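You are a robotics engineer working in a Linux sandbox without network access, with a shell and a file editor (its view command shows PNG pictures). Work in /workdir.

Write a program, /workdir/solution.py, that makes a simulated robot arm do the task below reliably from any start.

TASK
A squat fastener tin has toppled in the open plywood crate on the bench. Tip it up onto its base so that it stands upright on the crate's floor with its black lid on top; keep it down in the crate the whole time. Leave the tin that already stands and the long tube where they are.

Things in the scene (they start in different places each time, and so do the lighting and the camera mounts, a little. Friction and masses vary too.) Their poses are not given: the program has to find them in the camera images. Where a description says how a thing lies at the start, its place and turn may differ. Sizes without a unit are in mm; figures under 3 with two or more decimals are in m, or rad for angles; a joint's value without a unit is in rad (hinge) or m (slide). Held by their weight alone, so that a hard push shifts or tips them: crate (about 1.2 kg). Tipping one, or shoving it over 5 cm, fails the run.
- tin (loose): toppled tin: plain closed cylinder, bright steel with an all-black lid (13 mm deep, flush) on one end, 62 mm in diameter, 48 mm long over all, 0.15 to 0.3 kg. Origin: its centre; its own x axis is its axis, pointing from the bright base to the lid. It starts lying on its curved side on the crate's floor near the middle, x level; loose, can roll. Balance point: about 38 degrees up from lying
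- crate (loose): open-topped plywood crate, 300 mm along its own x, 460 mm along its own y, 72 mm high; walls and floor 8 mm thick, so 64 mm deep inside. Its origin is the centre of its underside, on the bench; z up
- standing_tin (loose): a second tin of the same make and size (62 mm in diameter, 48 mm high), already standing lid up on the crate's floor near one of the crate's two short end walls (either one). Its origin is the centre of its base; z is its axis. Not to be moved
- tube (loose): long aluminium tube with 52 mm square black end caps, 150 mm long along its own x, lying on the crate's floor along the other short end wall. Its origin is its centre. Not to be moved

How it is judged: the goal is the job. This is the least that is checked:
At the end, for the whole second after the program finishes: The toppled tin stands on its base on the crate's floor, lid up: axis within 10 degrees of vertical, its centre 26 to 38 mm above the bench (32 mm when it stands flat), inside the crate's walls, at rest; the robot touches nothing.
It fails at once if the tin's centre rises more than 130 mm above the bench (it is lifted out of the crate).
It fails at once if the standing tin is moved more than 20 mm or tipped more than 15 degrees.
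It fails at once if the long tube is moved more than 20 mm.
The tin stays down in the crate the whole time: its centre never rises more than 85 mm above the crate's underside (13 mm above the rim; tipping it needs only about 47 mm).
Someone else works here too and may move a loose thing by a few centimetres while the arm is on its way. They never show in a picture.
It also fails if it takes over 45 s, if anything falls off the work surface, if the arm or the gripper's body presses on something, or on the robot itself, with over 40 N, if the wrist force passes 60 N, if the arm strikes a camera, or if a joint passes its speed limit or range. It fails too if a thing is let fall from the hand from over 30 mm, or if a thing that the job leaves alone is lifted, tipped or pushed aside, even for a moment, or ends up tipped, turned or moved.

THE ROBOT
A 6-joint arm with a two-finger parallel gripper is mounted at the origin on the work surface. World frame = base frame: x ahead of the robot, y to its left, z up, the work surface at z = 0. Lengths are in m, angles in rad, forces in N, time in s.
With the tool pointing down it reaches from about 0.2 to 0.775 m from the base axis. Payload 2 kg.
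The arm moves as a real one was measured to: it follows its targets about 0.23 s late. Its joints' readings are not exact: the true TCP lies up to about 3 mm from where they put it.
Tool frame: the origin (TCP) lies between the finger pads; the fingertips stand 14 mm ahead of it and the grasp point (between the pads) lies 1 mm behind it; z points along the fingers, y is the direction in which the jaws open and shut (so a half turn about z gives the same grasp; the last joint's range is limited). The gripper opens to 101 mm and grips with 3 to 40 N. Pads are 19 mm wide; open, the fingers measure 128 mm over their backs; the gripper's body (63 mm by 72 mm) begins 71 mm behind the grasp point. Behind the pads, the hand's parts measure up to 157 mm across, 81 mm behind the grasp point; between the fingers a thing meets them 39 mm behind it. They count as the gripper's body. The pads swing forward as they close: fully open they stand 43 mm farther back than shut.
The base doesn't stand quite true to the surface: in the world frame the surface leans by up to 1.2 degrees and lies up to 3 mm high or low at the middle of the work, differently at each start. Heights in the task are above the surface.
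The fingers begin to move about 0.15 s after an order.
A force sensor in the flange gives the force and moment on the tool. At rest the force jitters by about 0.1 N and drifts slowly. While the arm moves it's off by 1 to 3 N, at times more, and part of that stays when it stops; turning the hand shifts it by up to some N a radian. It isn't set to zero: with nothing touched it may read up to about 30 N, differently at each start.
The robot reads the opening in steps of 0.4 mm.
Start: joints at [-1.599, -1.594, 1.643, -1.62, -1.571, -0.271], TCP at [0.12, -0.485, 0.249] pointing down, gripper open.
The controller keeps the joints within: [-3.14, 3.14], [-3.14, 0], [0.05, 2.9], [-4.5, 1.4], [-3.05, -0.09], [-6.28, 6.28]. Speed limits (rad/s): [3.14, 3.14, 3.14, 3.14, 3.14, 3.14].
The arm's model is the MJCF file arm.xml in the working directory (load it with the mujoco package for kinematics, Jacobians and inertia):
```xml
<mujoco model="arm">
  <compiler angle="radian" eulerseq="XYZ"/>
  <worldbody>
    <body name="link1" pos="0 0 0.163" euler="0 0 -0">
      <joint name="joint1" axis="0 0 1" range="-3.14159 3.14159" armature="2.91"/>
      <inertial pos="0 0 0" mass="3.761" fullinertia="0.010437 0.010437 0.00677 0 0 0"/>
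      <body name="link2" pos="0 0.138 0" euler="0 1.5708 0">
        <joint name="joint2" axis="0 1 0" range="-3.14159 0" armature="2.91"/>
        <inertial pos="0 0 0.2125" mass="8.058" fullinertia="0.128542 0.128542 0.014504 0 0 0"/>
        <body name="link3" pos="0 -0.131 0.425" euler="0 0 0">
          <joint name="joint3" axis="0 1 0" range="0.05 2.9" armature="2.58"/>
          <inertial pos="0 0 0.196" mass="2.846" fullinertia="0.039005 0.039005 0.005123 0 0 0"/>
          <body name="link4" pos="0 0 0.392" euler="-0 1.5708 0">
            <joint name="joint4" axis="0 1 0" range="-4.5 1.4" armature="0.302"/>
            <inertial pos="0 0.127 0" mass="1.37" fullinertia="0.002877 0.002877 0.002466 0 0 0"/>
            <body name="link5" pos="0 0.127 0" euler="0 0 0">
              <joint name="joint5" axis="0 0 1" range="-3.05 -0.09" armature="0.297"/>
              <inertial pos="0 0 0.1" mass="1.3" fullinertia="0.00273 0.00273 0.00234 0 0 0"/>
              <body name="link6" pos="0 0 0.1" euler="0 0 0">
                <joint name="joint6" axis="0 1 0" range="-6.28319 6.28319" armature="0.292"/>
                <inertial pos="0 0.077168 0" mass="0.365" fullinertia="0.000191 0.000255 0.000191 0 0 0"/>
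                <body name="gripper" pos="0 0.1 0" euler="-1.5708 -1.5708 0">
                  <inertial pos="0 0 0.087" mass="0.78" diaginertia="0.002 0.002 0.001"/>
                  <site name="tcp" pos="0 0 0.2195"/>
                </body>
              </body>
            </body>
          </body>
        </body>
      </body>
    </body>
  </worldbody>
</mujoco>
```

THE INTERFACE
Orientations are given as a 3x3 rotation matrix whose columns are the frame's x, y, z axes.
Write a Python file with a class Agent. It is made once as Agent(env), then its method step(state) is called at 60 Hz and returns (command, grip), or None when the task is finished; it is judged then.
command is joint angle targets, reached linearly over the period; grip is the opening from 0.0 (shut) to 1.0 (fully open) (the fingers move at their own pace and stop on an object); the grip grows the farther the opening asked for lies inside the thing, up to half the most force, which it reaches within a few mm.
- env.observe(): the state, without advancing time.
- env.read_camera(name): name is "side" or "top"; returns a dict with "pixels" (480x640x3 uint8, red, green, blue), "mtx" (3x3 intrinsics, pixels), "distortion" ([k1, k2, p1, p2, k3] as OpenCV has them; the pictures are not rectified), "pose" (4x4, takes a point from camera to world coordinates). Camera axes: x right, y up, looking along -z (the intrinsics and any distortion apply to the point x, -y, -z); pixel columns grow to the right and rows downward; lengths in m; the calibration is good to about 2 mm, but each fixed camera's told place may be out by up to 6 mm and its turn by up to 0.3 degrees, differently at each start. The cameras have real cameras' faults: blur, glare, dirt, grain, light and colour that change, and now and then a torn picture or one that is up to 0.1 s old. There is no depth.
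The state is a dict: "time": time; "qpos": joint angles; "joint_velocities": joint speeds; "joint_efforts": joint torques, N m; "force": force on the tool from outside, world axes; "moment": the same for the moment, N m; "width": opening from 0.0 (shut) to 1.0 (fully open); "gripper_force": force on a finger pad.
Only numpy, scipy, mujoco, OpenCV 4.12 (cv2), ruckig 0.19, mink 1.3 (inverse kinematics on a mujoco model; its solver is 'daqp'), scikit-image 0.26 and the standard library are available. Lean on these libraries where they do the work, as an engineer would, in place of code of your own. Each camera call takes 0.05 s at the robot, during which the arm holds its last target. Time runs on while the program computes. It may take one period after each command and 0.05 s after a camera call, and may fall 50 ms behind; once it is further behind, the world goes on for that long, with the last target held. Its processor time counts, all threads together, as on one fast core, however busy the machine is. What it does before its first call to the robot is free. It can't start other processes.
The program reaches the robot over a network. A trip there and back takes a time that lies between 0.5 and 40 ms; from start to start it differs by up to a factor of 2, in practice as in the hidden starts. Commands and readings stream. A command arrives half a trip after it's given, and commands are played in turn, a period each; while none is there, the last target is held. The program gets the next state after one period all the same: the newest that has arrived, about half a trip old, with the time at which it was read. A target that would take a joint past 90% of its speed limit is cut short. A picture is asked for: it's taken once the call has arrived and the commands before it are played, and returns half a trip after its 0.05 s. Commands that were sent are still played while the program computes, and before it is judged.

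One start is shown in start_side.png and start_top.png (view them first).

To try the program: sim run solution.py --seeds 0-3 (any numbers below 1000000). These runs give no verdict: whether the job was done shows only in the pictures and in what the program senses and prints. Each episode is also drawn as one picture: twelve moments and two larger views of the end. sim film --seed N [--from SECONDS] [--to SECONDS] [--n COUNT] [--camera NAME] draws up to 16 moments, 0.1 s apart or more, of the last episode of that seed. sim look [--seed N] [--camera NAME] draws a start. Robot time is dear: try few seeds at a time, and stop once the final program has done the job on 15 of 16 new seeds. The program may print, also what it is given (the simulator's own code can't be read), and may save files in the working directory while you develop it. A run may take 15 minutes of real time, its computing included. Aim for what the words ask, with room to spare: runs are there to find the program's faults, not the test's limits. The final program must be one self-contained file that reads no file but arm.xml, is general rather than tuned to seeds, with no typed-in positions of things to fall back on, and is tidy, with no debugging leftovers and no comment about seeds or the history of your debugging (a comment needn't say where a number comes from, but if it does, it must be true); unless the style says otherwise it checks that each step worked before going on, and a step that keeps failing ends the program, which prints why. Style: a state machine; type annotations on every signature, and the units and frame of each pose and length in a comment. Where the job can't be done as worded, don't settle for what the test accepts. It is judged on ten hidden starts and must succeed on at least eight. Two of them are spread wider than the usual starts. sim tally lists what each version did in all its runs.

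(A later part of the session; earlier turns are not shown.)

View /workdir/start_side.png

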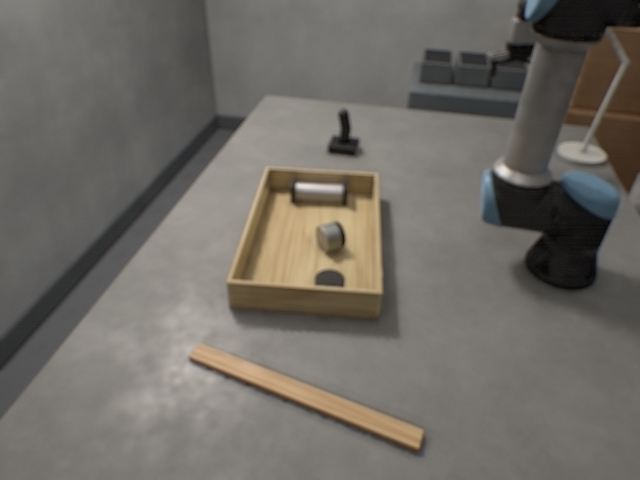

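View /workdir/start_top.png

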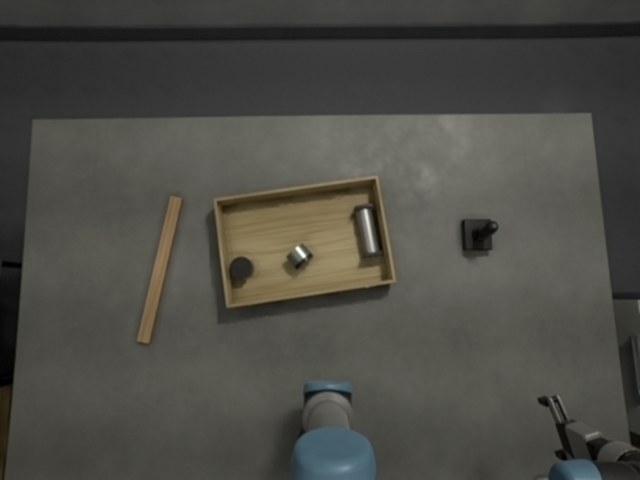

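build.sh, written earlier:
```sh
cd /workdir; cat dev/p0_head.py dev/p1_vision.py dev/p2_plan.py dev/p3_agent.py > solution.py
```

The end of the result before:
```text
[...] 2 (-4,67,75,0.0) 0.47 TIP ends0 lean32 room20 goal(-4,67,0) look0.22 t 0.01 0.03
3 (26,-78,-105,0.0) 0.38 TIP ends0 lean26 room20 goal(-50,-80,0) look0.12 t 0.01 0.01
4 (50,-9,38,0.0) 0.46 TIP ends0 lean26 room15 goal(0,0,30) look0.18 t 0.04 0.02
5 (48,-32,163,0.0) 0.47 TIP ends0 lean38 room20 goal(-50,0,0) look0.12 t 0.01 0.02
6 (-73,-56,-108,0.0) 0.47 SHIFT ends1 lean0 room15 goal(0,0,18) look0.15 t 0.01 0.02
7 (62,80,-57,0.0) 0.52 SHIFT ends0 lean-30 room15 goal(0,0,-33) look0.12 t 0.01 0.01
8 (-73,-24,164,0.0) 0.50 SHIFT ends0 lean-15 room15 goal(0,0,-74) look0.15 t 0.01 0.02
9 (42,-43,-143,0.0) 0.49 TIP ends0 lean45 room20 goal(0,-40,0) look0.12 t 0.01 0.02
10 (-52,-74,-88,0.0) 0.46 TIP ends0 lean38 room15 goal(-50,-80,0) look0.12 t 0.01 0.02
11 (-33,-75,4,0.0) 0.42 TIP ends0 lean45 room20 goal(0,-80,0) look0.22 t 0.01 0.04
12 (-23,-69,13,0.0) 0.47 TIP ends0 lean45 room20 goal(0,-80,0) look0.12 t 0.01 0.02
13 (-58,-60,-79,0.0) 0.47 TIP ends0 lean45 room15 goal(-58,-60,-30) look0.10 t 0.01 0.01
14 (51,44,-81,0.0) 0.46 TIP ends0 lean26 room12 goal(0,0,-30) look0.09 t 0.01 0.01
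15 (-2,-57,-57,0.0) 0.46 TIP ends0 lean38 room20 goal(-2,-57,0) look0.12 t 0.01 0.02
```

```bash
cd /workdir; cat > dev/p3_agent.py <<'E'
# ----------------------------------------------------------------------------- state machine

PERIOD = 1 / 60  # s
LAG = 0.23  # s, of the arm behind its targets
TIME_LIMIT = 44.0  # s
MAX_SETBACKS = 3
BUMP_FORCE = 15.0  # N, change of wrist force that stops a move
TOUCH_FORCE = 3.5  # N, rise of wrist force that means the tin is on the floor
TOUCH_SPEED = 0.005  # m/s


class State(Enum):
    LOOK = auto()  # find the crate and what is in it
    PLAN = auto()  # choose the grasp and the paths
    APPROACH = auto()  # go to a lookout beside the tin
    DESCEND = auto()  # bring the open fingers around the tin
    GRIP = auto()
    CARRY = auto()  # tip or shift the tin just above the floor
    SET_DOWN = auto()
    RELEASE = auto()
    WITHDRAW = auto()  # go up and back to a lookout
    DONE = auto()


Motion = Generator[Command, None, None]
Step = Generator[Command, None, State]


class Agent:
    """Each state is a generator that yields commands and returns the next state."""

    def __init__(self, env: Any) -> None:
        cv2.setNumThreads(1)
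        self.env = env
        self.cell = Workcell()
        self.sensed: dict[str, Any] = {}
        self.target = np.zeros(6)  # rad, joint targets
        self.opening = FULL_OPENING  # m, as ordered
        self.views: list[View] = []  # top and side
        self.scene: Scene | None = None
        self.plan: Plan | None = None
        self.at_lookout = False
        self.tin_is_still = False
        self.setbacks = 0
        self.commands = self.run()

    def step(self, state: dict[str, Any]) -> Command | None:
        """The next command, or None when finished."""
        self.sensed = state
        if state["time"] > TIME_LIMIT:
            print("stopped: out of time")
            return None
        return next(self.commands, None)

    def run(self) -> Motion:
        """Step through the states; after a failed step, recover and try again a few times."""
        handlers: dict[State, Callable[[], Step]] = {
            State.LOOK: self.look, State.PLAN: self.choose_plan, State.APPROACH: self.approach,
            State.DESCEND: self.descend, State.GRIP: self.grip, State.CARRY: self.carry,
            State.SET_DOWN: self.set_down, State.RELEASE: self.release, State.WITHDRAW: self.withdraw}
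        recoveries = {State.GRIP: State.RELEASE, State.CARRY: State.SET_DOWN, State.DESCEND: State.WITHDRAW,
                      State.SET_DOWN: State.SET_DOWN, State.RELEASE: State.RELEASE}
        self.target = np.array(self.sensed["qpos"])
        state = State.LOOK
        while state is not State.DONE:
            try:
                state = yield from handlers[state]()
            except Failure as failure:
                self.setbacks += 1
                print(f"{self.sensed['time']:.1f} s: {state.name} failed: {failure}")
                if self.setbacks > MAX_SETBACKS:
                    print("stopped: too many steps have failed")
                    return
                state = recoveries.get(state, State.LOOK)

    # Motions

    def command(self) -> Command:
        return self.target.copy(), self.opening / FULL_OPENING

    def width(self) -> float:
        """The measured opening, m."""
        return self.sensed["width"] * FULL_OPENING

    def hold(self, seconds: float) -> Motion:
        for _ in range(round(seconds / PERIOD)):
            yield self.command()

    def follow(self, path: Array, speed: float, guarded: bool = True) -> Motion:
        """Follow a joint path (rad) from rest to rest, no joint faster than `speed` (rad/s), and
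        wait for the arm to arrive. A guarded move backs off and fails if it meets something."""
        lengths = np.append(0, np.cumsum(np.abs(np.diff(path, axis=0)).max(axis=1) + 1e-6))  # rad
        spline = CubicSpline(lengths, path)
        wish, profile = ruckig.InputParameter(1), ruckig.Trajectory(1)
        wish.target_position = [lengths[-1]]
        wish.max_velocity, wish.max_acceleration, wish.max_jerk = [speed], [2.5 * speed], [12 * speed]
        ruckig.Ruckig(1).calculate(wish, profile)
        times = np.arange(PERIOD, profile.duration + LAG, PERIOD)
        targets = spline([profile.at_time(min(t, profile.duration))[0][0] for t in times])
        unloaded = np.array(self.sensed["force"])  # N, world frame; follows slow drift
        for index, self.target in enumerate(targets):
            yield self.command()
            load = self.sensed["force"] - unloaded
            unloaded += load * PERIOD
            if guarded and np.linalg.norm(load) > BUMP_FORCE:
                safe = max(index - round(2 * LAG / PERIOD), 0)
                for self.target in targets[safe:index + 1][::2][::-1]:
                    yield self.command()
                yield from self.hold(2 * LAG)
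                raise Failure(f"the hand met {np.linalg.norm(load):.0f} N on its way")

    def rise(self, height: float, speed: float) -> Motion:
        """Move the tool straight up by `height` (m), no joint faster than `speed` (rad/s)."""
        pose = self.cell.tool_pose(self.target)
        path = self.cell.solve_path([raised(pose, h) for h in np.linspace(0, height, 5)], self.target)
        if path is None:
            raise Failure("the hand cannot move straight up from here")
        yield from self.follow(path, speed, guarded=False)

    def go_to_lookout(self, target: Array, near: Array) -> Motion:
        """Go near the joint angles `near` (rad), leaving `target` (m, world frame) in view."""
        lookout = plan_lookout(self.cell, self.views[0], target, near)
        path = self.cell.route(self.target, lookout, self.opening)
        yield from self.follow(path, np.clip(1.5 * np.abs(lookout - self.target).max(), 0.5, 1.4))
        self.at_lookout = True

    def take_views(self) -> list[View]:
        """Top and side views, with the corrected camera poses and the robot masked out."""
        frames = [[self.env.read_camera(name) for name in ("top", "side")] for _ in range(3)]
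        views = [View.from_frames(list(own)) for own in zip(*frames)]
        for view, earlier in zip(views, self.views):
            view.world_camera = earlier.world_camera
        hulls = self.cell.robot_hulls(self.target, self.width())
        for view in views:
            view.clear = view.cover(hulls)
        return views

    def check_hold(self) -> None:
        """Fail unless the fingers are squeezing something of the tin's width."""
        if abs(self.width() - self.plan.grasp.width) > 0.007 or self.sensed["gripper_force"] < 5:
            raise Failure(f"no good hold: the fingers are {1000 * self.width():.0f} mm apart")

    # States

    def look(self) -> Step:
        yield self.command()
        before, views = self.scene, self.take_views()
        self.scene, self.views = read_scene(views, before), views
        self.cell.set_scene(self.scene)
        self.tin_is_still = bool(before and np.linalg.norm(self.scene.tin_position() - before.tin_position()) < 0.008)
        if self.scene.tin.tilt < 0:
            raise Failure("the tin stands on its lid")
        if self.scene.tin.tilt > 0:
            print(f"{self.sensed['time']:.1f} s: the tin stands upright, lid on top")
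            return State.DONE
        return State.PLAN

    def choose_plan(self) -> Step:
        self.plan = make_plan(self.cell, self.scene, self.target)
        yield self.command()
        return State.DESCEND if self.at_lookout and self.tin_is_still else State.APPROACH

    def approach(self) -> Step:
        yield from self.go_to_lookout(self.scene.tin_position(), self.plan.way_in[0])
        return State.LOOK

    def descend(self) -> Step:
        self.at_lookout = False
        self.opening = self.plan.opening
        path = self.cell.route(self.target, self.plan.way_in[0], self.opening)
        yield from self.follow(path, np.clip(1.5 * np.abs(path[-1] - path[0]).max(), 0.5, 1.2))
        yield from self.follow(self.plan.way_in, 0.22)
        return State.GRIP

    def grip(self) -> Step:
        squeezed = self.plan.grasp.width - 0.012  # m
        for self.opening in np.arange(self.opening, squeezed, -0.06 * PERIOD):
            yield self.command()
        yield from self.hold(0.45)
        self.check_hold()
        return State.CARRY

    def carry(self) -> Step:
        yield from self.follow(self.plan.carry, 0.65)
        self.check_hold()
        return State.SET_DOWN

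    def set_down(self) -> Step:
        """Lower the tin until the wrist feels the floor, then take the pressure off."""
        depth = self.plan.gap + 0.015  # m
        pose = self.cell.tool_pose(self.target)
        start, end = self.target, self.cell.solve(raised(pose, -depth), self.target)
        if end is None:
            raise Failure("the floor is out of reach")
        yield from self.hold(0.15)
        unloaded = self.sensed["force"][2]  # N, world frame; follows slow drift
        for share in np.linspace(0, 1, round(depth / TOUCH_SPEED / PERIOD)):
            self.target = start + share * (end - start)
            yield self.command()
            load = self.sensed["force"][2] - unloaded
            unloaded += load * PERIOD
            if load > TOUCH_FORCE:
                self.target = self.target - (end - start) * TOUCH_SPEED * (LAG + 0.04) / depth
                yield from self.hold(0.15)
                return State.RELEASE
        raise Failure("the floor was not felt")

    def release(self) -> Step:
        for self.opening in np.linspace(self.opening, self.plan.opening, 30):
            yield self.command()
        yield from self.hold(0.3)
        if self.width() < self.plan.opening - 0.005:
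            raise Failure("the fingers did not open")
        return State.WITHDRAW

    def withdraw(self) -> Step:
        held = self.cell.tool_pose(self.target) @ np.linalg.inv(self.plan.grasp.tin_tool())
        yield from self.rise(HOVER, 0.45)
        self.opening = FULL_OPENING
        yield from self.go_to_lookout(held[:3, 3], self.target)
        return State.LOOK
E
sh dev/build.sh
cat > dev/tail.py <<'E'


# ---- development logging (not part of the solution)
import pickle, hashlib, time as _time
_A = Agent
class Agent(_A):
    def __init__(s, env):
        super().__init__(env); s.L=[]; s.looks=[]; s.name=None; s.cur=''
        for n in ('look','choose_plan','approach','descend','grip','carry','set_down','release','withdraw'):
            setattr(s,n,s.wrapf(n,getattr(s,n)))
    def wrapf(s,n,f):
        def g():
            s.cur=n; i=len(s.L); t0=s.sensed['time']
            try:
                r=yield from f()
            finally:
                F=np.array([l[1]['force'] for l in s.L[i:]]+[s.sensed['force']]); x=''
                if n=='look' and s.scene:
                    t=s.scene.tin; x=f'tin({t.x*1e3:.0f},{t.y*1e3:.0f},{np.degrees(wrap(t.heading)):.0f},{t.tilt:.1f}) crate{(s.scene.world_crate[:3,3]*1e3).round()} tube{(s.scene.tube*1e3).round()} st{(s.scene.standing*1e3).round()}'
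                if n=='choose_plan' and s.plan:
                    p=s.plan; x=f"{'TIP' if p.goal.tilt else 'SHIFT'} ends{p.grasp.across_ends:d} lean{np.degrees(p.grasp.lean):.0f} room{(p.opening-p.grasp.width)*500:.0f} goal({p.goal.x*1e3:.0f},{p.goal.y*1e3:.0f},{np.degrees(wrap(p.goal.heading)):.0f})"
                if n in('grip','carry'): x=f"w{s.width()*1e3:.1f} gf{s.sensed['gripper_force']:.0f}"
                if n=='set_down': x=f"drop{(s.cell.tool_pose(s.plan.carry[-1])[2,3]-s.cell.tool_pose(s.target)[2,3])*1e3:.1f}/{s.plan.gap*1e3:.0f}"
                print(f'{t0:5.1f} {n:11s} dF{np.linalg.norm(F-F[0],axis=1).max():4.1f}',x)
            return r
        return g
    def take_views(s):
        fr=[]; env=s.env
        class E:
            def read_camera(_,n):
                f=env.read_camera(n); fr.append(f); return f
        s.env=E(); v=super().take_views(); s.env=env
        s.name=s.name or hashlib.md5(fr[0]['pose'].tobytes()).hexdigest()[:6]
        s.looks.append((s.cur,fr,s.target.copy(),s.width(),s.sensed['time']))
        return v
    def step(s,st):
        r=super().step(st); s.L.append((s.cur,st,r))
        if r is None:
            pickle.dump((s.L,s.looks),open(f'/workdir/data/run_{s.name}.pkl','wb')); print('ID',s.name)
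        return r
E
echo 'cat solution.py dev/tail.py > dev/logged.py' >> dev/build.sh; sh dev/build.sh; sim run dev/logged.py --seeds 1
```

```text
seed 1: ran (21.92 s, 1.17 s of it while the program computed)
  peaks (forces smoothed over 0.04 s; joint_speed as a share of its limit): {'wrist_N': 5.36, 'joint_speed': 0.44}
  printed:
      0.0 look        dF 0.0 tin(41,68,-150,0.0) crate[487. 199.   2.] tube[-16. 180.] st[   8. -189.]
      0.0 choose_plan dF 0.1 TIP ends0 lean26 room20 goal(0,-40,-120)
      1.0 approach    dF11.4 
      2.9 look        dF 0.5 tin(40,68,-150,0.0) crate[487. 199.   2.] tube[-16. 180.] st[   8. -189.]
      2.9 choose_plan dF 0.3 TIP ends0 lean45 room20 goal(0,0,-150)
      3.9 descend     dF 3.8 
      7.6 grip        dF 4.5 w61.5 gf23
      8.9 carry       dF14.7 w61.5 gf23
     13.0 set_down    dF 8.8 drop13.6/13
     16.3 release     dF 6.0 
     17.1 withdraw    dF 3.0 
    19.8 s: the tin stands upright, lid on top
     19.8 look        dF 0.4 tin(-3,1,-2,1.6) crate[487. 199.   2.] tube[-16. 180.] st[   8. -189.]
    ID a02e6e
seed 1 drawn, picture: /workdir/pics/film_19_1.png
1 run
```

View /workdir/pics/film_19_1.png

```bash
cd /workdir; cat > dev/ft.py <<'E'
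import pickle,sys,numpy as np
L,looks=pickle.load(open(f'data/run_{sys.argv[1]}.pkl','rb'))
a,b=float(sys.argv[2]),float(sys.argv[3]); k=int(sys.argv[4])
F0=L[0][1]['force']
for c,st,r in L[::k]:
    if a<=st['time']<=b: print(c,f"{st['time']:.2f}",(st['force']-F0).round(1),f"{st['width']*101:.1f} {st['gripper_force']:.1f}",st['qpos'].round(2))
E
python dev/ft.py a02e6e 1 20 12
```

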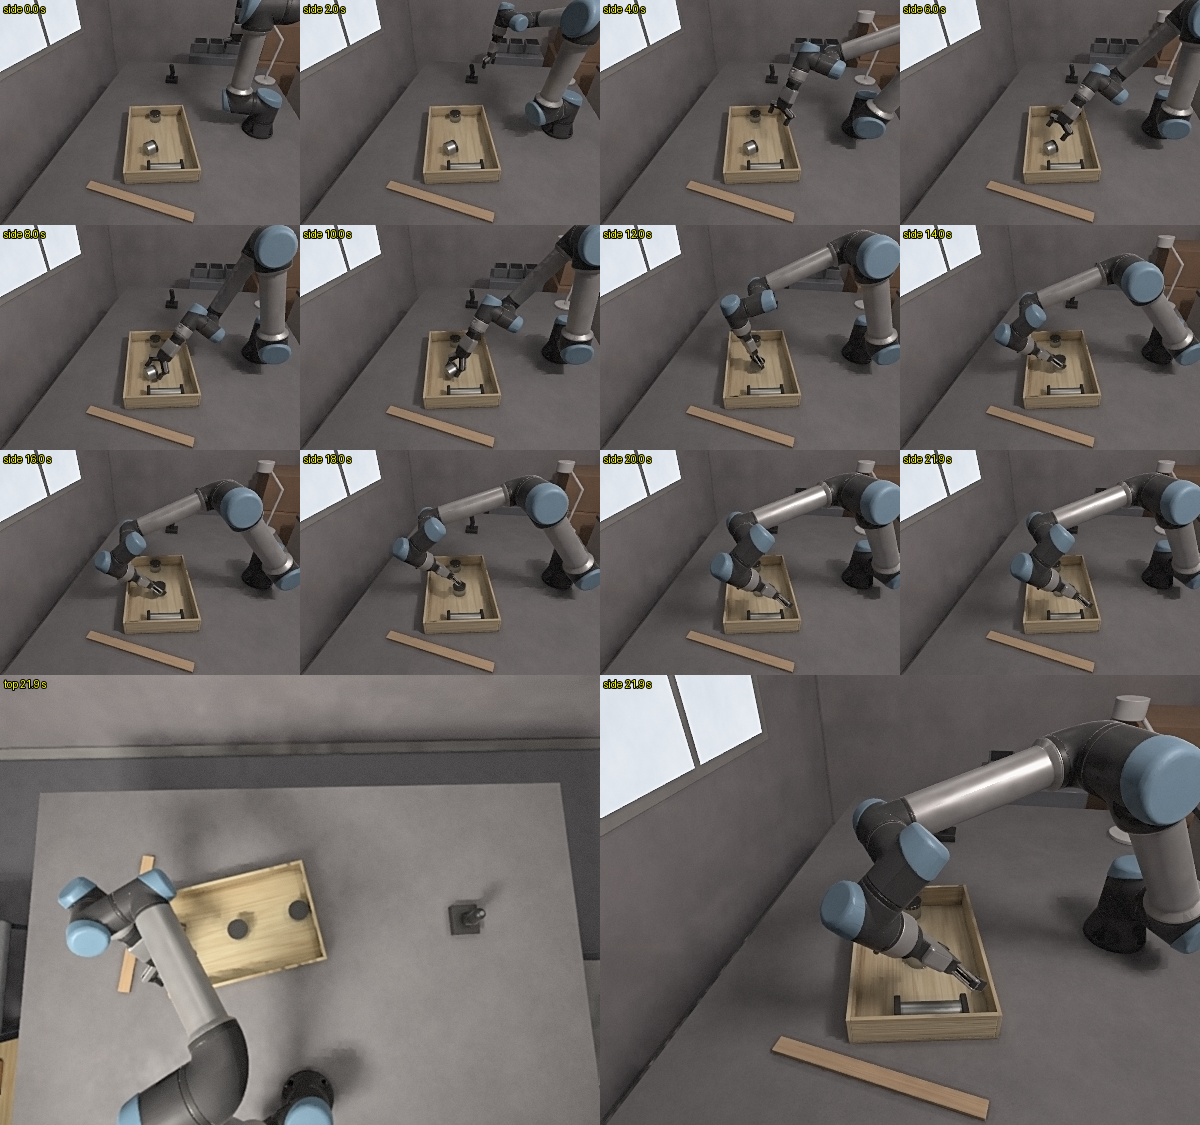

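```text
approach 1.18 [-0.2  0.3 -0. ] 101.0 0.0 [-1.6  -1.59  1.64 -1.62 -1.57 -0.27]
approach 1.38 [-1.1  0.1  0.7] 101.0 0.0 [-1.59 -1.6   1.65 -1.63 -1.57 -0.28]
approach 1.57 [-1.5  0.4 -0.4] 101.0 0.0 [-1.5  -1.62  1.7  -1.67 -1.55 -0.31]
approach 1.77 [0.  1.3 0.7] 101.0 0.0 [-1.3  -1.66  1.8  -1.77 -1.49 -0.39]
approach 1.98 [2.3 3.6 1.4] 101.0 0.0 [-1.04 -1.72  1.93 -1.9  -1.43 -0.5 ]
approach 2.17 [4.  7.4 1. ] 101.0 0.0 [-0.76 -1.78  2.08 -2.03 -1.36 -0.61]
approach 2.38 [0.7 9.3 2.5] 101.0 0.0 [-0.49 -1.83  2.22 -2.17 -1.29 -0.73]
approach 2.58 [-2.  11.1  1.1] 101.0 0.0 [-0.29 -1.88  2.33 -2.27 -1.24 -0.81]
approach 2.77 [-3.4  9.1  2.4] 101.0 0.0 [-0.19 -1.9   2.37 -2.31 -1.22 -0.85]
descend 3.96 [-2.7  8.6  2. ] 101.0 0.0 [-0.16 -1.91  2.39 -2.33 -1.21 -0.86]
descend 4.16 [-2.8  8.4  2. ] 101.0 0.0 [-0.16 -1.9   2.39 -2.33 -1.21 -0.86]
descend 4.36 [-3.2  8.2  2.2] 101.0 0.0 [-0.16 -1.88  2.39 -2.37 -1.2  -0.85]
descend 4.56 [-3.1  7.9  2.7] 101.0 0.0 [-0.14 -1.82  2.4  -2.49 -1.17 -0.81]
descend 4.76 [-3.4  7.1  2.7] 101.0 0.0 [-0.11 -1.72  2.41 -2.69 -1.12 -0.74]
descend 4.96 [-4.6  6.6  2.1] 101.0 0.0 [-0.07 -1.62  2.41 -2.88 -1.08 -0.68]
descend 5.16 [-4.4  6.8  2.7] 101.0 0.0 [-0.05 -1.55  2.42 -3.02 -1.05 -0.64]
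descend 5.36 [-4.5  6.7  2.6] 101.0 0.0 [-0.04 -1.52  2.42 -3.06 -1.04 -0.62]
descend 5.56 [-4.3  6.6  2.8] 101.0 0.0 [-0.04 -1.52  2.42 -3.07 -1.03 -0.62]
descend 5.76 [-4.8  6.7  2.9] 101.0 0.0 [-0.04 -1.52  2.42 -3.08 -1.03 -0.62]
descend 5.96 [-4.9  7.   2.9] 101.0 0.0 [-0.04 -1.51  2.43 -3.09 -1.03 -0.62]
descend 6.16 [-4.4  7.2  2.6] 101.0 0.0 [-0.04 -1.48  2.44 -3.13 -1.03 -0.62]
descend 6.36 [-4.5  7.2  2.7] 101.0 0.0 [-0.04 -1.45  2.45 -3.17 -1.03 -0.62]
descend 6.56 [-4.   7.5  2.9] 101.0 0.0 [-0.04 -1.41  2.45 -3.21 -1.03 -0.62]
descend 6.76 [-4.4  6.7  3.2] 101.0 0.0 [-0.04 -1.38  2.46 -3.25 -1.03 -0.62]
descend 6.96 [-4.5  7.5  3.3] 101.0 0.0 [-0.04 -1.34  2.47 -3.3  -1.03 -0.62]
descend 7.16 [-4.8  7.4  2.4] 101.0 0.0 [-0.04 -1.31  2.47 -3.34 -1.03 -0.62]
descend 7.36 [-4.9  6.7  3.2] 101.0 0.0 [-0.04 -1.29  2.48 -3.36 -1.03 -0.62]
grip 7.56 [-4.7  6.9  3. ] 101.0 0.0 [-0.04 -1.28  2.48 -3.37 -1.03 -0.62]
grip 7.76 [-4.4  6.9  3. ] 101.0 0.0 [-0.04 -1.28  2.48 -3.37 -1.03 -0.62]
grip 7.96 [-4.2  7.   2.6] 90.0 0.0 [-0.04 -1.28  2.48 -3.37 -1.03 -0.62]
grip 8.16 [-4.   7.3  3. ] 77.8 0.0 [-0.04 -1.28  2.48 -3.37 -1.03 -0.62]
grip 8.36 [-4.1  6.6  3.1] 65.7 0.0 [-0.04 -1.28  2.48 -3.37 -1.03 -0.62]
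grip 8.56 [-5.1  6.3  4.7] 61.5 23.0 [-0.04 -1.28  2.48 -3.37 -1.03 -0.62]
grip 8.76 [-5.   6.6  4.9] 61.5 23.0 [-0.04 -1.28  2.48 -3.37 -1.03 -0.62]
carry 8.96 [-5.2  6.7  4.7] 61.5 23.0 [-0.04 -1.28  2.48 -3.37 -1.03 -0.62]
carry 9.16 [-4.   6.9  2.2] 61.5 22.9 [-0.04 -1.28  2.48 -3.37 -1.03 -0.62]
carry 9.36 [-4.6  6.9  0. ] 61.5 22.8 [-0.04 -1.29  2.47 -3.34 -1.04 -0.62]
carry 9.56 [-3.9  7.6  0. ] 61.5 22.8 [-0.03 -1.33  2.46 -3.27 -1.06 -0.62]
carry 9.76 [-4.1  7.6  0. ] 61.5 22.8 [-0.01 -1.37  2.42 -3.15 -1.1  -0.63]
carry 9.96 [-3.7  7.7 -0.8] 61.5 22.8 [ 0.01 -1.4   2.38 -3.03 -1.15 -0.64]
carry 10.16 [-3.1  7.9 -0.1] 61.5 22.8 [ 0.03 -1.43  2.33 -2.9  -1.2  -0.64]
carry 10.36 [-2.4  8.6 -0.5] 61.5 22.8 [ 0.05 -1.45  2.27 -2.77 -1.26 -0.64]
carry 10.56 [-2.5  8.8 -1.4] 61.5 22.8 [ 0.08 -1.45  2.21 -2.64 -1.31 -0.63]
carry 10.76 [-2.3  9.5 -1.6] 61.5 22.8 [ 0.1  -1.44  2.14 -2.51 -1.37 -0.62]
carry 10.96 [-1.6 10.1 -0.9] 61.5 22.8 [ 0.13 -1.42  2.06 -2.38 -1.43 -0.61]
carry 11.16 [-1.1 10.  -2. ] 61.5 22.8 [ 0.16 -1.38  1.97 -2.25 -1.49 -0.59]
carry 11.36 [-0.3 10.7 -2.5] 61.5 22.7 [ 0.18 -1.34  1.89 -2.12 -1.55 -0.57]
carry 11.56 [-0.7 10.9 -2.9] 61.5 22.7 [ 0.21 -1.29  1.79 -1.99 -1.6  -0.55]
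carry 11.76 [ 0.1 11.2 -3.7] 61.5 22.8 [ 0.23 -1.23  1.7  -1.86 -1.66 -0.52]
carry 11.96 [ 0.4 11.3 -3.7] 61.5 22.8 [ 0.25 -1.16  1.6  -1.73 -1.71 -0.49]
carry 12.16 [ 0.5 11.7 -5.4] 61.5 22.8 [ 0.26 -1.09  1.51 -1.6  -1.75 -0.45]
carry 12.36 [ 0.3 11.6 -5.9] 61.5 22.8 [ 0.28 -1.01  1.41 -1.47 -1.79 -0.42]
carry 12.56 [ 0.6 11.7 -6.3] 61.5 22.8 [ 0.29 -0.93  1.31 -1.34 -1.83 -0.38]
carry 12.76 [-0.4 11.8 -6.8] 61.5 22.8 [ 0.3  -0.87  1.24 -1.25 -1.86 -0.35]
carry 12.96 [ 0.5 11.9 -7.4] 61.5 22.8 [ 0.3  -0.84  1.21 -1.21 -1.87 -0.34]
set_down 13.16 [ 0.  11.4 -7.4] 61.5 22.8 [ 0.31 -0.84  1.21 -1.2  -1.87 -0.34]
set_down 13.36 [ 0.3 11.6 -7.2] 61.5 22.8 [ 0.31 -0.84  1.21 -1.2  -1.87 -0.34]
set_down 13.56 [ 0.3 11.7 -7.1] 61.5 22.8 [ 0.31 -0.83  1.21 -1.2  -1.87 -0.34]
set_down 13.76 [ 0.2 11.8 -7.3] 61.5 22.8 [ 0.31 -0.83  1.21 -1.2  -1.87 -0.34]
set_down 13.96 [-0.1 11.9 -7.7] 61.5 22.8 [ 0.31 -0.83  1.21 -1.21 -1.87 -0.34]
set_down 14.16 [ 0.2 11.8 -7.2] 61.5 22.8 [ 0.31 -0.83  1.21 -1.21 -1.87 -0.34]
set_down 14.36 [-0.3 11.6 -7.3] 61.5 22.8 [ 0.31 -0.83  1.21 -1.21 -1.87 -0.34]
set_down 14.56 [-0.1 11.8 -7.5] 61.5 22.8 [ 0.31 -0.83  1.21 -1.21 -1.87 -0.34]
set_down 14.76 [ 0.1 11.8 -7.4] 61.5 22.8 [ 0.31 -0.83  1.21 -1.21 -1.87 -0.34]
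set_down 14.96 [-0.1 11.6 -7.4] 61.5 22.8 [ 0.31 -0.83  1.21 -1.22 -1.87 -0.34]
set_down 15.16 [-0.1 11.3 -7.1] 61.5 22.8 [ 0.31 -0.83  1.21 -1.22 -1.87 -0.34]
set_down 15.36 [ 0.1 11.2 -7.4] 61.5 22.8 [ 0.31 -0.83  1.21 -1.22 -1.87 -0.34]
set_down 15.56 [ 0.  11.  -7.4] 61.5 22.8 [ 0.31 -0.82  1.22 -1.22 -1.87 -0.34]
set_down 15.76 [-0.2 11.5 -7.6] 61.5 22.8 [ 0.31 -0.82  1.22 -1.22 -1.87 -0.34]
set_down 15.96 [-0.6 11.4 -7.3] 61.5 22.8 [ 0.31 -0.82  1.22 -1.23 -1.87 -0.34]
set_down 16.16 [-0.4 11.5 -5.1] 61.5 22.9 [ 0.31 -0.82  1.22 -1.23 -1.87 -0.34]
release 16.36 [-0.9 11.9 -1.6] 61.5 23.1 [ 0.31 -0.82  1.22 -1.23 -1.87 -0.34]
release 16.56 [-0.9 11.4 -5.1] 61.5 22.9 [ 0.31 -0.82  1.22 -1.23 -1.87 -0.34]
release 16.76 [-0.4 11.1 -4.4] 73.3 0.0 [ 0.31 -0.82  1.22 -1.23 -1.87 -0.34]
release 16.96 [-0.3 11.  -4.8] 93.4 0.0 [ 0.31 -0.82  1.22 -1.23 -1.87 -0.34]
withdraw 17.16 [-0.4 11.1 -4.6] 101.0 0.0 [ 0.31 -0.82  1.22 -1.23 -1.87 -0.34]
withdraw 17.36 [-0.2 11.1 -4.8] 101.0 0.0 [ 0.31 -0.82  1.22 -1.23 -1.87 -0.34]
withdraw 17.56 [-0.2 11.7 -6. ] 101.0 0.0 [ 0.31 -0.83  1.21 -1.22 -1.87 -0.34]
withdraw 17.76 [-0.1 11.7 -5.6] 101.0 0.0 [ 0.31 -0.84  1.19 -1.18 -1.87 -0.34]
withdraw 17.96 [ 0.1 11.7 -5.9] 101.0 0.0 [ 0.31 -0.86  1.16 -1.13 -1.87 -0.34]
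withdraw 18.16 [ 0.1 11.1 -4.8] 101.0 0.0 [ 0.31 -0.88  1.13 -1.09 -1.87 -0.34]
withdraw 18.36 [ 0.  11.4 -5.2] 101.0 0.0 [ 0.31 -0.88  1.12 -1.07 -1.87 -0.34]
withdraw 18.56 [-0.2 11.  -5.7] 101.0 0.0 [ 0.31 -0.88  1.12 -1.07 -1.87 -0.34]
withdraw 18.76 [ 0.6 10.7 -5.8] 101.0 0.0 [ 0.31 -0.88  1.11 -1.06 -1.87 -0.34]
withdraw 18.96 [ 1.4 10.1 -5.2] 101.0 0.0 [ 0.33 -0.9   1.09 -1.02 -1.85 -0.32]
withdraw 19.16 [-0.2 10.1 -5. ] 101.0 0.0 [ 0.41 -0.92  1.09 -0.98 -1.8  -0.26]
withdraw 19.36 [-0.1 12.  -5.1] 101.0 0.0 [ 0.49 -0.94  1.12 -0.98 -1.74 -0.2 ]
withdraw 19.56 [ 0.  11.5 -5.3] 101.0 0.0 [ 0.53 -0.94  1.16 -1.01 -1.71 -0.17]
look 19.76 [ 0.2 11.1 -5.2] 101.0 0.0 [ 0.54 -0.94  1.17 -1.02 -1.71 -0.16]
```

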